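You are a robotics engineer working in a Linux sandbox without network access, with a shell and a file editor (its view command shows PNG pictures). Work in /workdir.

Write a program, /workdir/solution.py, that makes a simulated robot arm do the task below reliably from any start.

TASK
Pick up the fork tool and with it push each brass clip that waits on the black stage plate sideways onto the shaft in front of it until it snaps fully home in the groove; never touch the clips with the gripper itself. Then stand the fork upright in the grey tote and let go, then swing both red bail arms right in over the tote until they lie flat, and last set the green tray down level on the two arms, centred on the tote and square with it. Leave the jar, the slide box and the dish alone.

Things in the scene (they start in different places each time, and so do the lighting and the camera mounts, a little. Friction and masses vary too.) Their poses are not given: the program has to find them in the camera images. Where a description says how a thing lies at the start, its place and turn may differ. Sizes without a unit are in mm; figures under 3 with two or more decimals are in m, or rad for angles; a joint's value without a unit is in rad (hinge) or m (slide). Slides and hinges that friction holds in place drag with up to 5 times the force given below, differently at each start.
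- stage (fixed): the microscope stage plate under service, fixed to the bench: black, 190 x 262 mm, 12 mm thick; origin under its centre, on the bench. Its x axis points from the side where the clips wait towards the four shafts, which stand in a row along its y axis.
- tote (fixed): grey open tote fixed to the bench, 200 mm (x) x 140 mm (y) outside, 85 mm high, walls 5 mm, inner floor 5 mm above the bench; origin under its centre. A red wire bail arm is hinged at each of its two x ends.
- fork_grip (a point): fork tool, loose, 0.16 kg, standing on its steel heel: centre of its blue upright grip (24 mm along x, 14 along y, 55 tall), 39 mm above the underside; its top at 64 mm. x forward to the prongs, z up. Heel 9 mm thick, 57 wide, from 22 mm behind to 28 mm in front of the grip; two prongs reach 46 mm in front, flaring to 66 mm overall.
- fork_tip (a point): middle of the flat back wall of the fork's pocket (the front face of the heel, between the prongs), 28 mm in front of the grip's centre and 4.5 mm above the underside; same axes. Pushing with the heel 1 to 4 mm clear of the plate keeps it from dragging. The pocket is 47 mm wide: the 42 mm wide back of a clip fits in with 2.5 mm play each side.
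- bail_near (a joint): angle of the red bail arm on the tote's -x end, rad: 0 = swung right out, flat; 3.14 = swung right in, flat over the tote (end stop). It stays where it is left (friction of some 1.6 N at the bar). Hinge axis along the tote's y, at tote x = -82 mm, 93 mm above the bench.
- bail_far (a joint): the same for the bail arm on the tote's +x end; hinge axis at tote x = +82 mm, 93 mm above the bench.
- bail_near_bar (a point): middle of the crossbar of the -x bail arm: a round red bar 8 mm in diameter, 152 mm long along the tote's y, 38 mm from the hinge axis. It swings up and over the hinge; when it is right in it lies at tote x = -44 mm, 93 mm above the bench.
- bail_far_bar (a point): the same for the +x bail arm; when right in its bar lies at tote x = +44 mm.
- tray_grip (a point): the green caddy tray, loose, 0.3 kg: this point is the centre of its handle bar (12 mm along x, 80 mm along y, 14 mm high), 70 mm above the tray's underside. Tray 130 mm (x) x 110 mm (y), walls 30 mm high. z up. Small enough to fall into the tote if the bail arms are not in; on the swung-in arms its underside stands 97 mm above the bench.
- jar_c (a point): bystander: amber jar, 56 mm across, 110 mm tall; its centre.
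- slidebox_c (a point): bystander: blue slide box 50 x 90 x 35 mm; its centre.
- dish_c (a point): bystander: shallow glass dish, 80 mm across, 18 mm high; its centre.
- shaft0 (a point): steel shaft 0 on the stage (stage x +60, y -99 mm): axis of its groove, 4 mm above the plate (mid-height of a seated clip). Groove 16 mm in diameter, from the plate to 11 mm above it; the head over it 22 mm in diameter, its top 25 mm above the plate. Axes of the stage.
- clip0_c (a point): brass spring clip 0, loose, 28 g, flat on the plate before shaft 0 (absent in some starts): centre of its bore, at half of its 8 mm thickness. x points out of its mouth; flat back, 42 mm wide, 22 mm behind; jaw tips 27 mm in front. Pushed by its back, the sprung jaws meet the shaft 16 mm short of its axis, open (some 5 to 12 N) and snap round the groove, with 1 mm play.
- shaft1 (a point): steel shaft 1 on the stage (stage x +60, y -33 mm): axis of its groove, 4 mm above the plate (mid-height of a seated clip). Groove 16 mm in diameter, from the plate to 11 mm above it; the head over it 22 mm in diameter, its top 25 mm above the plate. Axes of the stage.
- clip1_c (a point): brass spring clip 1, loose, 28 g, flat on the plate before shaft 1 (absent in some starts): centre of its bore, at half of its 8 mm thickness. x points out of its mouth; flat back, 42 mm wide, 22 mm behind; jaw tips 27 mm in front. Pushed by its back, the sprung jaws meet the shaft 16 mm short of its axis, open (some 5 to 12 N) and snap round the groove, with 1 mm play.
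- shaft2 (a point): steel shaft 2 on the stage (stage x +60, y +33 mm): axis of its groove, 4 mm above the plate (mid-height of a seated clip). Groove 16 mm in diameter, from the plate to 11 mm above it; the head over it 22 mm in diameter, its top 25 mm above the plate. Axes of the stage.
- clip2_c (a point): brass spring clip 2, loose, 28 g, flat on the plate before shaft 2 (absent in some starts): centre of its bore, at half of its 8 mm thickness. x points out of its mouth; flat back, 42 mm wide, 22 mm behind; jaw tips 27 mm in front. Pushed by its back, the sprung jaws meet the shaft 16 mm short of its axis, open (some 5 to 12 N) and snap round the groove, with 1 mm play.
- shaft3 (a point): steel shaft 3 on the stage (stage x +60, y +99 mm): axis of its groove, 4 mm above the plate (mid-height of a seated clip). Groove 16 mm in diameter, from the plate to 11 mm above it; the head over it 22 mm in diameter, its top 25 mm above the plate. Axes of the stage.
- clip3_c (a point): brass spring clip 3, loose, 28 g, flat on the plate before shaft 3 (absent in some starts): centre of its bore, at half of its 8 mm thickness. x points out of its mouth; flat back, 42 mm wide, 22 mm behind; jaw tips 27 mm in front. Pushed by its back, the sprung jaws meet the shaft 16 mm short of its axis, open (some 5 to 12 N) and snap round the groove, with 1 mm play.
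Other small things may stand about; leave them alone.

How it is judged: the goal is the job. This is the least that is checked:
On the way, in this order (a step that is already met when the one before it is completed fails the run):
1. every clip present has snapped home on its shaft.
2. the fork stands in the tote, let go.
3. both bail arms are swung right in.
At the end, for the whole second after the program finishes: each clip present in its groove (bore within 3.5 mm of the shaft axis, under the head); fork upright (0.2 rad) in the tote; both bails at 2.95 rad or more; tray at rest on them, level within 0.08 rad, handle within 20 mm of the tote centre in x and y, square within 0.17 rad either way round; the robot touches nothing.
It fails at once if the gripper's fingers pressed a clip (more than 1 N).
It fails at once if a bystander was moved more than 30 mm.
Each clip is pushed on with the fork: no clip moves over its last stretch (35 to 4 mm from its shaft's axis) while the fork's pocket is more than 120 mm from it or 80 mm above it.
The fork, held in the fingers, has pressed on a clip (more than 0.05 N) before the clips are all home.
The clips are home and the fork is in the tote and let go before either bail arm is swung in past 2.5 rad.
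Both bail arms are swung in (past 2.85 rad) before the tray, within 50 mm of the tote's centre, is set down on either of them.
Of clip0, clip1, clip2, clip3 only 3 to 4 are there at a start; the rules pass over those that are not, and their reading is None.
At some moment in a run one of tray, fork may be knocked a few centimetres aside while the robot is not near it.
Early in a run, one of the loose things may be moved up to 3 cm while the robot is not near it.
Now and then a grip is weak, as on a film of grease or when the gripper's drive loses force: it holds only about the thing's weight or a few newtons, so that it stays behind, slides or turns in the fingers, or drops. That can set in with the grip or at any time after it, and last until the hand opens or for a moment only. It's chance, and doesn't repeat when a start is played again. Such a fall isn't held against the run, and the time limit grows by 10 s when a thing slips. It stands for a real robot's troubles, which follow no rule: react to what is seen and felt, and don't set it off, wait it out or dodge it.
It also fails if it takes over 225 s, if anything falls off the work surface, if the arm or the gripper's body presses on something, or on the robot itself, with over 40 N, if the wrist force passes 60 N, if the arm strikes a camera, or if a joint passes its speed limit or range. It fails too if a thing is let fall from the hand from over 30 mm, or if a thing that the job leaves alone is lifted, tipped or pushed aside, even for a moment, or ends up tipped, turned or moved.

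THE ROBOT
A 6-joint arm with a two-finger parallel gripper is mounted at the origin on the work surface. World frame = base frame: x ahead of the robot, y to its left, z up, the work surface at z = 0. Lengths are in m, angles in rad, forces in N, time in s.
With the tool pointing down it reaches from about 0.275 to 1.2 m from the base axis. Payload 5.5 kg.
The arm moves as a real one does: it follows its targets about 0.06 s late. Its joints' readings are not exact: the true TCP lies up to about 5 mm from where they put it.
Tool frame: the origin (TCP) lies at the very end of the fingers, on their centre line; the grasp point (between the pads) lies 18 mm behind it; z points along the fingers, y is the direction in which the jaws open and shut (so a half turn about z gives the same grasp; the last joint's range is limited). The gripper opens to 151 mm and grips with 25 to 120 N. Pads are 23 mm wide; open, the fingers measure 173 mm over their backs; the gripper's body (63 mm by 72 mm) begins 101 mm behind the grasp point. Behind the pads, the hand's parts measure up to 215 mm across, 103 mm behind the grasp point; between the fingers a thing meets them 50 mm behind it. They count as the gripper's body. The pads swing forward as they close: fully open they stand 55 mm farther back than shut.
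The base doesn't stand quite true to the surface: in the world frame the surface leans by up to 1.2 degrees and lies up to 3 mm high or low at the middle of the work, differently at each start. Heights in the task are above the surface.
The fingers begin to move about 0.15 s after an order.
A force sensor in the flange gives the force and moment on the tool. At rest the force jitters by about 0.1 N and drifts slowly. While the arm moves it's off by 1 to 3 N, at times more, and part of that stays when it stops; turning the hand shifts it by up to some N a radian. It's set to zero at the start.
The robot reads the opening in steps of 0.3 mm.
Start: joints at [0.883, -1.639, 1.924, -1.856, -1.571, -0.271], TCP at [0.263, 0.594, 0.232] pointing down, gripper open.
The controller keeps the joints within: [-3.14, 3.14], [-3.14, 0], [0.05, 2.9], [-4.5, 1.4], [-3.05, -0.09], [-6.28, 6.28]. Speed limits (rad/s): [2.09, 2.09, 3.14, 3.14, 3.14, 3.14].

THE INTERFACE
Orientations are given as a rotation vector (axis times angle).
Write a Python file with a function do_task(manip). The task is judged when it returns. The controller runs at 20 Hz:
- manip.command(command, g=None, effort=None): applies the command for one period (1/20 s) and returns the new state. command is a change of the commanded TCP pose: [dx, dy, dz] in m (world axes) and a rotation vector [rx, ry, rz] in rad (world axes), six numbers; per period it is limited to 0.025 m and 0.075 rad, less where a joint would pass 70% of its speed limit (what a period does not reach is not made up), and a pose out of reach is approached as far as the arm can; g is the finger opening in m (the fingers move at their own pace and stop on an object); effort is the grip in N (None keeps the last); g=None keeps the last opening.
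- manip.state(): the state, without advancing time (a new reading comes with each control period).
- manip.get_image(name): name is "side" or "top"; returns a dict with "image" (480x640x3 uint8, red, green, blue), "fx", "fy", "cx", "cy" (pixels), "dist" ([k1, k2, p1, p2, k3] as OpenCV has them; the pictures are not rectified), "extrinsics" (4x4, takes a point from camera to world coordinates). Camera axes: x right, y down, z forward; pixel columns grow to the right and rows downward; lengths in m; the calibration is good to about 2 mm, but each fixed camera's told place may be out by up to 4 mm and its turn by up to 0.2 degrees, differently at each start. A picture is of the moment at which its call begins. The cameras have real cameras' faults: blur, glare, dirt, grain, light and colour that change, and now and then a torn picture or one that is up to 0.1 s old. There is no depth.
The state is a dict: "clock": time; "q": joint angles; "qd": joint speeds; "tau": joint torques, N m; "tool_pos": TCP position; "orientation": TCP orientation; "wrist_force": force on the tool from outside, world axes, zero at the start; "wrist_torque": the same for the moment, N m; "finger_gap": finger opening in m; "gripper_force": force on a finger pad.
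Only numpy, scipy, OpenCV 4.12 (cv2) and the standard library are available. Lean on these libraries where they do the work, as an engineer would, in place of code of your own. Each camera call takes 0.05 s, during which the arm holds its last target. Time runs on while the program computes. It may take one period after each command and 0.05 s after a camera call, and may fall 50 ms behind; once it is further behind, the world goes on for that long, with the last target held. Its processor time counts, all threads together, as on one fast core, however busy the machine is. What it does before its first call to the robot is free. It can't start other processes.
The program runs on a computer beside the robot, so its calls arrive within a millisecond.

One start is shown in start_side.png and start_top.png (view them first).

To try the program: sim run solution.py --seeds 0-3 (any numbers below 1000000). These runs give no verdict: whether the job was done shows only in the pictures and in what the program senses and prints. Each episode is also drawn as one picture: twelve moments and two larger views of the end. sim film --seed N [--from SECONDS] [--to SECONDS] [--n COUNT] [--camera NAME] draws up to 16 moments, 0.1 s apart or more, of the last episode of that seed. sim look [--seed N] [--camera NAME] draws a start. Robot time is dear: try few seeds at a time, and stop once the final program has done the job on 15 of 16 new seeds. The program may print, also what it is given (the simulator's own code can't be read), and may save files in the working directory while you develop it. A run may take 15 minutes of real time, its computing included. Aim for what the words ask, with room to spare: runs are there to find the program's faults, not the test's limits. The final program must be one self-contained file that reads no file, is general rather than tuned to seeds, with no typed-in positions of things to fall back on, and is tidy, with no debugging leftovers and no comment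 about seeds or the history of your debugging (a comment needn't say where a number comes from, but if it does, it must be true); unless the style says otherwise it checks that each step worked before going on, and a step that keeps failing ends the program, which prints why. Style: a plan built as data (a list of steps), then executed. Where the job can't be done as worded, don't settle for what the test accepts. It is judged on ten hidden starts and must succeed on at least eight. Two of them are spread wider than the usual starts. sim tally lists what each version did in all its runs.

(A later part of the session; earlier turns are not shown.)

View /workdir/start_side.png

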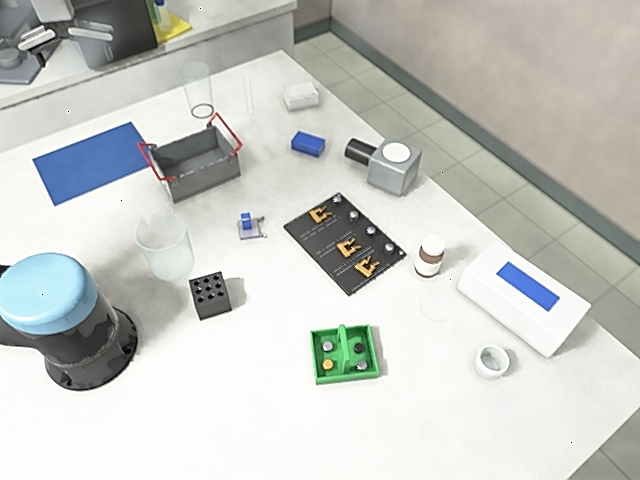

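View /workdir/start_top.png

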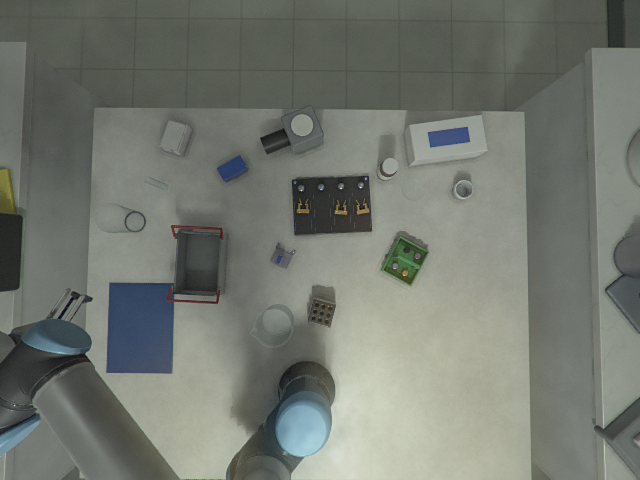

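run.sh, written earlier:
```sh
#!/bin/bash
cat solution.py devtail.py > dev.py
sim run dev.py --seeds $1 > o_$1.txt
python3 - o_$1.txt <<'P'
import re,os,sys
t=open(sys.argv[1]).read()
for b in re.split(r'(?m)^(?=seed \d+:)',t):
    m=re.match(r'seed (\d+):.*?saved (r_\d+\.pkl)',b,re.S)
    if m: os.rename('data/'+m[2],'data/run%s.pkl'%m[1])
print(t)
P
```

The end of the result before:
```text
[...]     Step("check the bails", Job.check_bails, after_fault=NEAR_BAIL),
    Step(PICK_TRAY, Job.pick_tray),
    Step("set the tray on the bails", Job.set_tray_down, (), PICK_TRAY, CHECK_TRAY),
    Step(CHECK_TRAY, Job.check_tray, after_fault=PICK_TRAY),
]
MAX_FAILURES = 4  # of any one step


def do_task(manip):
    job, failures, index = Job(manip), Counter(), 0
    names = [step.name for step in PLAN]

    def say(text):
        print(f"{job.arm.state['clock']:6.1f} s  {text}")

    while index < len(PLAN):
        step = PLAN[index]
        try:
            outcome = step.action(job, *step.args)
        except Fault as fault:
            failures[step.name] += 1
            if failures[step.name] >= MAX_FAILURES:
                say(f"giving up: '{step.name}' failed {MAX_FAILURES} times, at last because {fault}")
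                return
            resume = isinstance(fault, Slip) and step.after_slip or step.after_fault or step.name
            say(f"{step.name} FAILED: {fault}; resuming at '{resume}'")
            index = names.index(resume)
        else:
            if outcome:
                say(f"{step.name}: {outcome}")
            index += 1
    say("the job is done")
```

```bash
cd /workdir && wc -l solution.py && sed -n 1,560p solution.py
```

```bash
cd /workdir && sed -n 561,1200p solution.py
```

```bash
cd /workdir && sim tally; cat run.sh; cat devtail.py
```

```text
1252 solution.py
"""Seat the brass clips with the fork, stow the fork, swing the bails in, set the tray on them.

Things are found by fitting their outlines to both cameras' pictures. The last millimetres
are found by touch. If a tall glass stands where the arm's shoulder would sweep, the base's turn
is limited and the hand leans to reach what lies beyond. PLAN, at the end, lists the steps and
where to resume when one fails.
Units are m, rad, N and s; a pose is (x, y, z, yaw).
"""
from collections import Counter, deque
from typing import Callable, NamedTuple

import cv2
import numpy as np
from scipy.ndimage import maximum_filter
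from scipy.optimize import least_squares, linear_sum_assignment
from scipy.spatial.transform import Rotation

MM = 1e-3

# ---------------------------------------------------------------- geometry

def turn(yaw):
    c, s = np.cos(yaw), np.sin(yaw)
    return np.array([[c, -s, 0.0], [s, c, 0.0], [0.0, 0.0, 1.0]])


def place(pose, points):
    """World coordinates of points given in the frame pose = (x, y, z, yaw)."""
    return np.asarray(points, float) @ turn(pose[3]).T + pose[:3]


def local(pose, points):
    """The inverse of place()."""
    return (np.asarray(points, float) - pose[:3]) @ turn(pose[3])


def wrap(angle, period=2 * np.pi):
    return (angle + period / 2) % period - period / 2


def prism(outline, z0, z1):
    """Corners (m) of an upright prism given in mm."""
    return np.array([(x, y, z) for z in (z0, z1) for x, y in outline]) * MM


def box(x0, x1, half_y, z0, z1):
    return prism([(x0, -half_y), (x1, -half_y), (x1, half_y), (x0, half_y)], z0, z1)


def rod(a, b, radius):
    """Points on a round rod from a to b."""
    axis = (b - a) / np.linalg.norm(b - a)
    u = np.cross(axis, np.eye(3)[np.argmin(np.abs(axis))])
    u /= np.linalg.norm(u)
    t = np.arange(8)[:, None] * np.pi / 4
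    ring = radius * (np.cos(t) * u + np.sin(t) * np.cross(axis, u))
    return np.vstack([a + ring, b + ring])


def both_sides(parts):
    return parts + [p * (1, -1, 1) for p in parts]


# Shapes are lists of convex parts, each with its origin on its underside.
PLATE_TOP = 12 * MM
STAGE = [box(-95, 95, 131, 0, 12)]
SHAFTS = np.array([(60, y, 12) for y in (-99, -33, 33, 99)]) * MM
HEADS = [rod(s + (0, 0, 11 * MM), s + (0, 0, 25 * MM), 11 * MM) for s in SHAFTS]
CLIP = [box(-22, -10, 21, 5, 8)] + both_sides([  # the bright upper part only
    prism([(-10, 10), (8, 10), (8, 18), (-10, 18)], 5, 8),
    prism([(7, 7), (27, 13), (26, 17), (6, 11)], 5, 8)])
GRIP = [box(-12, 12, 7, 9, 64)]
PRONG = [(28, 23.5), (35, 23.5), (46, 29), (44.5, 33), (35, 28.5), (28, 28.5)]
HEEL_OUTLINE = [(-22, 28.5), (-22, -28.5)] + [(x, -y) for x, y in PRONG[::-1]] + PRONG
TRAY = [box(-65, 65, 55, 0, 30), box(-6, 6, 40, 63, 77), box(-3, 3, 40, 0, 63)]
HINGE_X, HINGE_Z, BAIL_ARM, BAR_HALF, BAR_RADIUS = np.array([82, 93, 38, 76, 4]) * MM


def bar_centre(end, angle):
    """Middle of a bail's crossbar in the tote's frame; end is -1 or +1."""
    return np.array([end * (HINGE_X + BAIL_ARM * np.cos(angle)), 0.0,
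                     HINGE_Z + BAIL_ARM * np.sin(angle)])


def bail_shape(end, angle):
    side = np.array([0.0, BAR_HALF, 0.0])
    bar, hinge = bar_centre(end, angle), np.array([end * HINGE_X, 0.0, HINGE_Z])
    return [rod(bar - side, bar + side, BAR_RADIUS)] + both_sides(
        [rod(hinge + side, bar + side, BAR_RADIUS)])


def posed(shape, pose):
    return [place(pose, part) for part in shape]


def arm_capsules(state):
    """The arm as (from, to, radius) capsules, from UR10e kinematics."""
    links = zip(state["q"], (0.1807, 0, 0, 0.17415, 0.11985, 0.11655),
                (0, -0.6127, -0.57155, 0, 0, 0), (np.pi / 2, 0, 0, np.pi / 2, -np.pi / 2, 0))
    axes, points = turn(np.pi), [np.zeros(3)]
    for q, d, a, twist in links:
        points.append(points[-1] + d * axes[:, 2] + a * (axes @ turn(q))[:, 0])
        axes = axes @ turn(q) @ Rotation.from_rotvec([twist, 0, 0]).as_matrix()
    _, shoulder, elbow, wrist1, wrist2, wrist3, flange = points
    out = (wrist2 - wrist1) / np.linalg.norm(wrist2 - wrist1)
    tip, along, across = state["tool_pos"], axes[:, 2], axes[:, 1]
    knuckle = tip - 0.07 * along
    spread = across * (0.015 + state["finger_gap"] / 2)
    return [(points[0], shoulder + (0, 0, 0.05), 0.10),
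            (shoulder + 0.176 * out, elbow + 0.176 * out, 0.09),
            (elbow + 0.04 * out, wrist1 + 0.04 * out, 0.07),
            (wrist1, wrist2, 0.065), (wrist2, wrist3, 0.07),
            (wrist3 - 0.03 * along, flange + 0.03 * along, 0.06), (flange, knuckle - 0.03 * along, 0.05),
            (knuckle - spread, knuckle + spread, 0.04),
            (knuckle - spread, tip - 0.012 * along - 0.6 * spread, 0.02),
            (knuckle + spread, tip - 0.012 * along + 0.6 * spread, 0.02)]


# ---------------------------------------------------------------- vision

def blur(image, sigma):
    return cv2.GaussianBlur(image, (0, 0), sigma, borderType=cv2.BORDER_REPLICATE)


def sample(image, uv):
    uv = uv.astype(np.float32)
    return cv2.remap(image, uv[..., 0], uv[..., 1], cv2.INTER_LINEAR)


class View:
    """A camera's picture as colour cues, with what the arm hides masked out."""

    def __init__(self, shots, shift, capsules):
        info = shots[0]
        self.focal = np.array([info["fx"], info["fy"]])
        self.centre = np.array([info["cx"], info["cy"]])
        self.dist = info["dist"]
        self.axes = info["extrinsics"][:3, :3]
        self.eye = info["extrinsics"][:3, 3] + shift

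        # The mean without each pixel's extremes removes grain and a torn picture.
        stack = np.stack([shot["image"] for shot in shots])
        total = stack.sum(0, dtype=np.float32) - stack.max(0) - stack.min(0)
        self.visible = np.ones(total.shape[:2], np.float32)
        for a, b, radius in capsules:
            balls = np.linspace(a, b, 2 + int(2 * np.linalg.norm(b - a) / radius))
            for (u, v), depth in zip(self.project(balls), (balls - self.eye) @ self.axes[:, 2]):
                if depth > 0.15 and abs(u) + abs(v) < 3000:
                    cv2.circle(self.visible, (int(u), int(v)),
                               int(radius * self.focal[0] / depth), 0.0, -1)
        middle = np.s_[140:380:4, 140:500:4]
        bench = np.median(total[middle][self.visible[middle] > 0], axis=0)
        r, g, b = cv2.split(total / bench)
        value = np.maximum(np.maximum(r, g), b)
        self.cues = {"grey": (r + g + b) / 3,
                     "dark": np.clip(1 - value, 0, 1),
                     "brass": np.minimum(r, 1.3 * g) - b,
                     "blue": (b - np.maximum(r, g)) / (value + 0.3),
                     "red": np.clip((r - g - np.abs(g - b) / 2) / (value + 0.3), 0, 1),
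                     "green": np.clip((g - np.maximum(r, b)) / (value + 0.15), 0, 0.25)}

    def project(self, points):
        p = (points - self.eye) @ self.axes
        x, y = p[..., 0] / p[..., 2], p[..., 1] / p[..., 2]
        k1, k2, p1, p2, k3 = self.dist
        r2 = np.minimum(x * x + y * y, 1.5)
        gain = 1 + r2 * (k1 + r2 * (k2 + r2 * k3))
        return np.stack([x * gain + 2 * p1 * x * y + p2 * (r2 + 2 * x * x),
                         y * gain + 2 * p2 * x * y + p1 * (r2 + 2 * y * y)], -1) * self.focal + self.centre

    def sees(self, points):
        """The share of the points that the arm does not hide."""
        return sample(self.visible, self.project(np.reshape(points, (1, -1, 3)))).mean()


def draw(outlines, size, covers=()):
    """Anti-aliased picture of the convex hulls of 2-D point sets, less those of covers."""
    canvas = np.zeros((4 * size[1], 4 * size[0]), np.uint8)
    for group, ink in ((outlines, 255), (covers, 0)):
        for uv in group:
            hull = cv2.convexHull(np.round((4 * uv + 1.5) * 16).astype(np.int32))
            cv2.fillConvexPoly(canvas, hull, ink, shift=4)
    return cv2.resize(canvas, size, interpolation=cv2.INTER_AREA).astype(np.float32) / 255


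class Plan:
    """A level grid about a frame, on which the cameras' cues are merged."""

    def __init__(self, views, frame, half, cell):
        xs, ys = (np.arange(-h, h, cell) for h in half)
        x, y = np.meshgrid(xs, ys)
        self.frame, self.cell, self.views = frame, cell, views
        self.points = place(frame, np.dstack([x, y, 0 * x]))
        self.pixels = [view.project(self.points) for view in views]

    def merge(self, images):
        weights = [sample(view.visible, uv) for view, uv in zip(self.views, self.pixels)]
        total = sum(w * sample(image, uv) for w, image, uv in zip(weights, images, self.pixels))
        return total / np.maximum(sum(weights), 0.5)

    def cue(self, name):
        return self.merge([view.cues[name] for view in self.views])

    def match(self, image, shape, yaws, soften=1.0, method=cv2.TM_CCOEFF):
        """For each cell the best correlation with a shape seen from above, and its yaw."""
        n = int(np.linalg.norm(np.vstack(shape)[:, :2], axis=1).max() / self.cell) + 1
        padded = cv2.copyMakeBorder(blur(image, soften), n, n, n, n, cv2.BORDER_REPLICATE)
        scores = []
        for yaw in yaws:
            outlines = [(part @ turn(yaw).T)[:, :2] / self.cell + n for part in shape]
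            template = blur(draw(outlines, (2 * n + 1, 2 * n + 1)), soften)
            scores.append(cv2.matchTemplate(padded, template, method))
        return np.max(scores, 0), self.frame[3] + np.asarray(yaws)[np.argmax(scores, 0)]

    def peaks(self, score, count, apart):
        """Indices of the highest cells that lie some way apart."""
        score = score.copy()
        for _ in range(count):
            index = np.unravel_index(np.argmax(score), score.shape)
            yield index
            score[np.linalg.norm(self.points - self.points[index], axis=-1) < apart] = -np.inf


class Silhouette:
    """Compares the outline of a model with a colour cue, whatever the cue's contrast."""

    def __init__(self, views, cue, around, margin=8, covers=(), soften=0.8, background=4.0):
        self.soften, self.background, self.patches = soften, background, []
        points = np.vstack(around)
        for view in views:
            if view.sees(points) < 0.6:
                continue
            uv = view.project(points)
            lo = np.maximum(uv.min(0).astype(int) - margin, 0)
            hi = np.minimum(uv.max(0).astype(int) + margin + 1, view.visible.shape[::-1])
            window = np.s_[lo[1]:hi[1], lo[0]:hi[0]]
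            weight = view.visible[window]
            self.patches.append((view, lo, weight, [view.project(c) - lo for c in covers],
                                 self.normalised(view.cues[cue][window], weight)))

    def normalised(self, image, weight):
        fine, coarse = (blur(image * weight, s) / (blur(weight, s) + 1e-3)
                        for s in (self.soften, self.background))
        band = ((fine - coarse) * weight).ravel().astype(float)
        return band / (np.linalg.norm(band) + 1e-9)

    def residual(self, parts):
        cuts, points, out = np.cumsum([len(p) for p in parts])[:-1], np.vstack(parts), []
        for view, lo, weight, covers, seen in self.patches:
            drawn = draw(np.split(view.project(points) - lo, cuts), weight.shape[::-1], covers)
            out.append(self.normalised(blur(drawn, 0.6), weight) - seen)
        return np.concatenate(out)

    def score(self, parts):
        """Mean correlation over the cameras: 1 is a perfect match."""
        if not self.patches:
            return 0.0
        return 1 - np.sum(self.residual(parts) ** 2) / (2 * len(self.patches))

    def fit(self, model, start, steps):
        """Best parameters of model() near start, and their score; a zero step holds one."""
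        start, basis = np.array(start, float), np.diag(steps)[np.flatnonzero(steps)]
        if not self.patches:
            return start, 0.0

        def residual(x):
            return np.r_[self.residual(model(start + x @ basis)), 0.004 * x]

        def jacobian(x):
            return np.column_stack([residual(x + e / 2) - residual(x - e / 2) for e in np.eye(len(x))])

        x = least_squares(residual, np.zeros(len(basis)), jacobian, method="lm", x_scale=1.0,
                          ftol=1e-3, xtol=1e-2, max_nfev=12).x
        best = start + x @ basis
        return best, self.score(model(best))


def reach_plan(views, z, cell):
    """The bench in front of the robot, at height z."""
    return Plan(views, np.array([0.55, 0.0, z, 0.0]), (0.40, 0.68), cell)


def find_stage(views):
    """The stage's pose as each camera sees it, and the lower of their scores."""
    plan = reach_plan(views, PLATE_TOP, 6 * MM)
    score, yaw = plan.match(plan.cue("dark"), STAGE, np.radians(np.arange(-90, 90, 5)),
                            0.7, cv2.TM_CCOEFF_NORMED)
    brass = plan.cue("brass")
    brass = cv2.blur(np.clip(brass - blur(brass, 5), 0, None) ** 2, (25, 25))
    index = np.unravel_index(np.argmax(score * np.abs(brass) ** 0.25), score.shape)
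    guess = np.r_[plan.points[index][:2], 0.0, yaw[index]]
    fits = []
    for view in views:
        pose = guess
        for soften, background in ((2.0, 8.0), (0.8, 2.5)):
            outline = Silhouette([view], "dark", posed(STAGE, pose), 10, (), soften, background)
            pose, quality = outline.fit(lambda p: posed(STAGE, p), pose, [MM, MM, 0, 0.008])
        fits.append((pose, quality))
    poses = np.array([pose for pose, _ in fits])

    def shine(half_turn):
        return sum(sample(blur(view.cues["grey"], 1.5), view.project(
            place(pose + (0, 0, 0, half_turn), SHAFTS + (0, 0, 25 * MM))[None])).sum()
            for view, pose in zip(views, poses))

    poses[:, 3] = wrap(poses[0, 3] + max((0, np.pi), key=shine)) + poses[:, 3] - poses[0, 3]
    return poses, min(quality for _, quality in fits)


def find_clips(views, stage, known=()):
    """{shaft number: pose of its clip in the stage's frame}; known numbers are preferred."""
    plan = Plan(views, stage + (0, 0, 19 * MM, 0), (0.11, 0.145), 2 * MM)
    brass = plan.cue("brass")
    score, yaw = plan.match(brass - blur(brass, 15), CLIP, np.arange(-0.9, 0.91, 0.15))
    clips = []
    for index in plan.peaks(score, len(SHAFTS), 35 * MM):
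        guess = np.r_[plan.points[index][:2], stage[2] + PLATE_TOP, yaw[index]]
        outline = Silhouette(views, "brass", posed(CLIP, guess), 3, posed(HEADS, stage), 1.0)
        pose, quality = outline.fit(lambda p: posed(CLIP, p), guess, [MM, MM, 0, 0.05])
        if quality > 0.45:
            clips.append(np.r_[local(stage, pose[:3]), pose[3] - stage[3]])
    if not clips:
        return {}
    cost = np.abs(np.array(clips)[:, 1:2] - SHAFTS[:, 1])
    cost[:, list(known)] -= 25 * MM
    return {int(lane): clips[row] for row, lane in zip(*linear_sum_assignment(cost))}


def heel_edge_scores(view, poses):
    """How well the picture's edges follow the fork's heel and prongs at each pose."""
    corners = prism(HEEL_OUTLINE, 9, 9)[:len(HEEL_OUTLINE)]
    ends = np.roll(corners, -1, 0)
    pieces = [np.linspace(a, b, 1 + max(1, round(np.linalg.norm(b - a) / (4 * MM))))
              for a, b in zip(corners, ends)]
    tails, heads = (np.vstack([piece[part] for piece in pieces]) for part in (np.s_[:-1], np.s_[1:]))
    a, b = (view.project(np.array([place(pose, p) for pose in poses])) for p in (tails, heads))
    along = (b - a) / np.linalg.norm(b - a, axis=-1, keepdims=True)
    middle = (a + b) / 2
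    grey = blur(view.cues["grey"], 0.6)
    gx, gy = cv2.Sobel(grey, -1, 1, 0), cv2.Sobel(grey, -1, 0, 1)
    size = np.hypot(gx, gy)
    floor = np.mean(sample(size, middle)) ** 2 + 1e-9
    cos2, sin2 = (blur(t / (size ** 2 + floor), 0.6) * view.visible
                  for t in (gy * gy - gx * gx, -2 * gx * gy))
    weight = np.where(tails[:, 0] + heads[:, 0] > 57 * MM, 2.0, 1.0)
    agreement = (sample(cos2, middle) * (along[..., 0] ** 2 - along[..., 1] ** 2)
                 + sample(sin2, middle) * 2 * along[..., 0] * along[..., 1])
    return agreement @ weight / weight.sum()


def find_fork(views, near=None):
    """Pose of the standing fork, or None: its blue grip gives the place, its heel the turn."""
    plan = (reach_plan(views, 45 * MM, 4 * MM) if near is None else
            Plan(views, near + (0, 0, 45 * MM, 0), (0.08, 0.08), 2 * MM))
    ring = cv2.circle(np.zeros((29, 29), np.uint8), (14, 14), 14, 1)
    blues = [np.maximum(blur(view.cues["blue"], 1.5), 0) * view.visible for view in views]
    small_blue = plan.merge([np.sqrt(np.maximum(b - cv2.dilate(b, ring), 0)) for b in blues])
    best = (None, 0.0)
    for index in plan.peaks(small_blue, 3 if near is None else 1, 0.04):
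        guess = np.r_[plan.points[index] - (0, 0, 45 * MM), 0.0]
        outline = Silhouette(views, "blue", posed(GRIP, guess), 8, (), 1.0)
        if not outline.patches:
            continue
        steps = [MM, MM, MM * (len(outline.patches) > 1), 0.1]
        guess, _ = outline.fit(lambda p: posed(GRIP, p), guess, steps)
        yaws = np.radians(np.arange(0, 360, 3))
        nudges = np.array([(x, y, 0, 0) for x in (-1.5, 0, 1.5) for y in (-1.5, 0, 1.5)]) * MM
        poses = np.array([np.r_[guess[:3], yaw] + nudges for yaw in yaws])
        edges = np.mean([heel_edge_scores(patch[0], poses.reshape(-1, 4)).reshape(len(yaws), -1).max(1)
                         for patch in outline.patches], 0)
        grip = [outline.score(posed(GRIP, np.r_[guess[:3], yaw])) for yaw in yaws[:60:3]]
        total = edges + np.interp(yaws, yaws[:60:3], grip, period=np.pi)
        if total.max() > best[1]:
            best = (np.r_[guess[:3], wrap(yaws[np.argmax(total)])], total.max())
    return best[0] if best[1] > 0.7 else None


def tote_model(p):
    return posed(bail_shape(-1, p[4]) + bail_shape(1, p[5]), p)


def find_tote(views):
    """The tote's pose from its two bails, their angles, and the score."""
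    guess = np.array([0, 0, 0, 0, 0.7, 0.7])
    plan = reach_plan(views, bar_centre(1, guess[4])[2], 6 * MM)
    red = plan.merge([cv2.morphologyEx(v.cues["red"], cv2.MORPH_TOPHAT, np.ones((7, 7))) for v in views])
    score, yaw = plan.match(red, tote_model(guess), np.radians(np.arange(-90, 90, 6)), 1.3)
    index = np.unravel_index(np.argmax(score), score.shape)
    guess[:4] = *plan.points[index][:2], 0.0, yaw[index]
    for soften in (2.5, 0.8):
        outline = Silhouette(views, "red", tote_model(guess), 10, (), soften, 4 * soften)
        guess, quality = outline.fit(tote_model, guess, [MM, MM, MM, 0.01, 0.04, 0.04])
    return guess[:4], {-1: guess[4], 1: guess[5]}, quality


def tilted(p, points):
    """place() for p = (x, y, z, yaw, roll, pitch)."""
    return place(p, Rotation.from_rotvec([p[4], p[5], 0.0]).apply(points))


def find_tray(views, heights):
    """(x, y, z, yaw, roll, pitch) of the tray, which stands near one of the heights, or None."""
    def model(p):
        return [tilted(p, part) for part in TRAY]

    def fit(start, tilt_step):
        outline = Silhouette(views, "green", model(start), 14, (), 1.5, 6.0)
        stereo = len(outline.patches) > 1
        return outline.fit(model, start, [MM, MM, MM * stereo, 0.02] + [tilt_step * stereo] * 2)

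    fits = []
    for z in heights:
        plan = reach_plan(views, z + 20 * MM, 6 * MM)
        score, yaw = plan.match(plan.cue("green"), TRAY, np.radians(np.arange(-90, 90, 10)))
        index = np.unravel_index(np.argmax(score), score.shape)
        fits += [fit(np.r_[plan.points[index][:2], z, yaw[index] + quarter, 0, 0], 0.0)
                 for quarter in (0, np.pi / 2)]
    level, quality = max(fits, key=lambda found: found[1])
    leaning, leaning_quality = fit(level, 0.03)
    if max(quality, leaning_quality) < 0.35:
        return None
    return leaning if leaning_quality > quality + 0.04 else level


def find_bail(views, tote, end):
    """Angle and score of one bail of a tote whose pose is known."""
    def model(p):
        return posed(bail_shape(end, p[0]), tote)

    outline = Silhouette(views, "red", model([0.0]) + model([np.pi / 2]) + model([np.pi]), 5)
    start = max(np.arange(0, 3.25, 0.16), key=lambda angle: outline.score(model([angle])))
    (angle,), quality = outline.fit(model, [start], [0.04])
    return angle, quality


def find_glass(views):
    """(centre, radius) of the rim of a tall glass that stands close before the base, or None.

    Glass shows only as rings of faint edges: its foot, and its rim at one height in both cameras.
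    """
    cell, radii = 4 * MM, np.arange(40, 68, 4) * MM
    x, y = np.meshgrid(*[np.arange(-19, 20)] * 2)
    rings = [np.exp(-2 * (np.hypot(x, y) - radius / cell) ** 2) for radius in radii]
    twice = 2 * np.arctan2(y, x)
    logs = [np.log(blur(view.cues["grey"], 1.0) + 0.05) for view in views]
    faint = [view.visible * (cv2.dilate(np.hypot(*np.gradient(image)), np.ones((7, 7))) < 0.09)
             for view, image in zip(views, logs)]

    def ring_scores(z):
        """The plan at height z and its scores, by camera, radius, row and column."""
        plan, scores = Plan(views, np.array([0.2, 0.1, z, 0.0]), (0.17, 0.2), cell), []
        for image, usable, uv in zip(logs, faint, plan.pixels):
            gy, gx = np.gradient(sample(image, uv))
            size = gx * gx + gy * gy
            scale = sample(usable, uv) / (size + 2 * np.median(size) + 1e-9)
            scores.append([(cv2.filter2D((gx * gx - gy * gy) * scale, -1, ring * np.cos(twice))
                            + cv2.filter2D(2 * gx * gy * scale, -1, ring * np.sin(twice))) / ring.sum()
                           for ring in rings])
        return plan, np.maximum(scores, 0)

    feet = maximum_filter(ring_scores(0.0)[1], (1, 3, 3, 3)).mean(0)
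    best, glass = 0.26, None
    for z in np.arange(0.11, 0.185, 0.007):
        plan, rims = ring_scores(z)
        score = np.cbrt(rims.prod(0) * feet)
        size, *index = np.unravel_index(np.argmax(score), score.shape)
        if score.max() > best:
            best, glass = score.max(), (plan.points[tuple(index)], radii[size])
    return glass


def has_stayed(before, now, cue, shape, pose):
    """Whether the side camera shows a thing just where it showed it before."""
    def fit(views):
        outline = Silhouette(views[1:], cue, posed(shape, pose), 12, (), 1.5, 6.0)
        return outline.fit(lambda p: posed(shape, p), pose[:4], [MM, MM, 0, 0])

    (old, old_quality), (new, new_quality) = fit(before), fit(now)
    return np.linalg.norm(new - old) < 4 * MM and new_quality > 0.7 * old_quality


# ---------------------------------------------------------------- the arm

UP = np.array([0.0, 0.0, 1.0])
DOWN = -UP
PERIOD = 0.05
LIGHT_GRIP = 25.0
TIP = 18 * MM                  # from the grasp point to the fingertips
WRIST = 0.381                  # from the grasp point back to the wrist's centre
WRIST_ASIDE = 0.17415          # of the wrist's centre from the plane of the arm
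SHOULDER_OUT, SHOULDER_RADIUS = 0.206, 0.072  # the shoulder's housing, as a capsule from the base's axis
BASE_BERTH = 0.37              # long moves take the wrist round the base at this radius


class Fault(Exception):
    """A step did not have the effect it should have had."""


class Slip(Fault):
    """The thing in the fingers has moved in them or is gone."""


def beyond(value, band):
    """The part of value that lies outside +-band."""
    return value - np.clip(value, -band, band)


def attitude(yaw, lean):
    """Turn of a hand whose body leans towards the azimuth yaw; the jaws open level, across it."""
    return Rotation.from_euler("ZY", np.stack(np.broadcast_arrays(yaw, lean), -1))


def hand_axis(yaw, lean):
    """Unit vector from the fingers to the wrist."""
    return np.stack(np.broadcast_arrays(
        np.sin(lean) * np.cos(yaw), np.sin(lean) * np.sin(yaw), np.cos(lean)), -1)


def base_angle(wrist):
    radius = np.maximum(np.hypot(wrist[..., 0], wrist[..., 1]), WRIST_ASIDE)
    return np.arctan2(wrist[..., 1], wrist[..., 0]) - np.arcsin(WRIST_ASIDE / radius)


def base_limit(centre, radius, start_angle):
    """How far the base may turn to the right before the shoulder comes near a tall round thing."""
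    for angle in np.arange(start_angle, -np.pi, -0.005):
        out = np.array([-np.sin(angle), np.cos(angle)])
        nearest = out * np.clip(out @ centre[:2], 0, SHOULDER_OUT)
        if np.linalg.norm(nearest - centre[:2]) < SHOULDER_RADIUS + radius + 13 * MM:
            return angle
    return -np.pi


class Arm:
    """Moves the hand; pos (the grasp point), yaw and lean are its commanded pose."""

    def __init__(self, manip):
        self.manip = manip
        self.state = manip.state()
        self.forces = deque([self.state["wrist_force"]], maxlen=3)
        self.zero = self.forces[-1]  # the force read when the hand was last free
        x_axis = Rotation.from_rotvec(self.state["orientation"]).as_matrix()[:, 0]
        self.pos, self.yaw, self.lean = self.actual, np.arctan2(x_axis[1], x_axis[0]), 0.0
        self.base_limit = -np.pi
        self.holding = None  # name of the thing in the fingers
        self.effort = LIGHT_GRIP

    @property
    def actual(self):
        """The grasp point as the joints report it."""
        return self.state["tool_pos"] - Rotation.from_rotvec(self.state["orientation"]).apply(TIP * UP)

    @property
    def load(self):
        return self.forces[-1] - self.zero

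    @property
    def gap(self):
        return self.state["finger_gap"]
```

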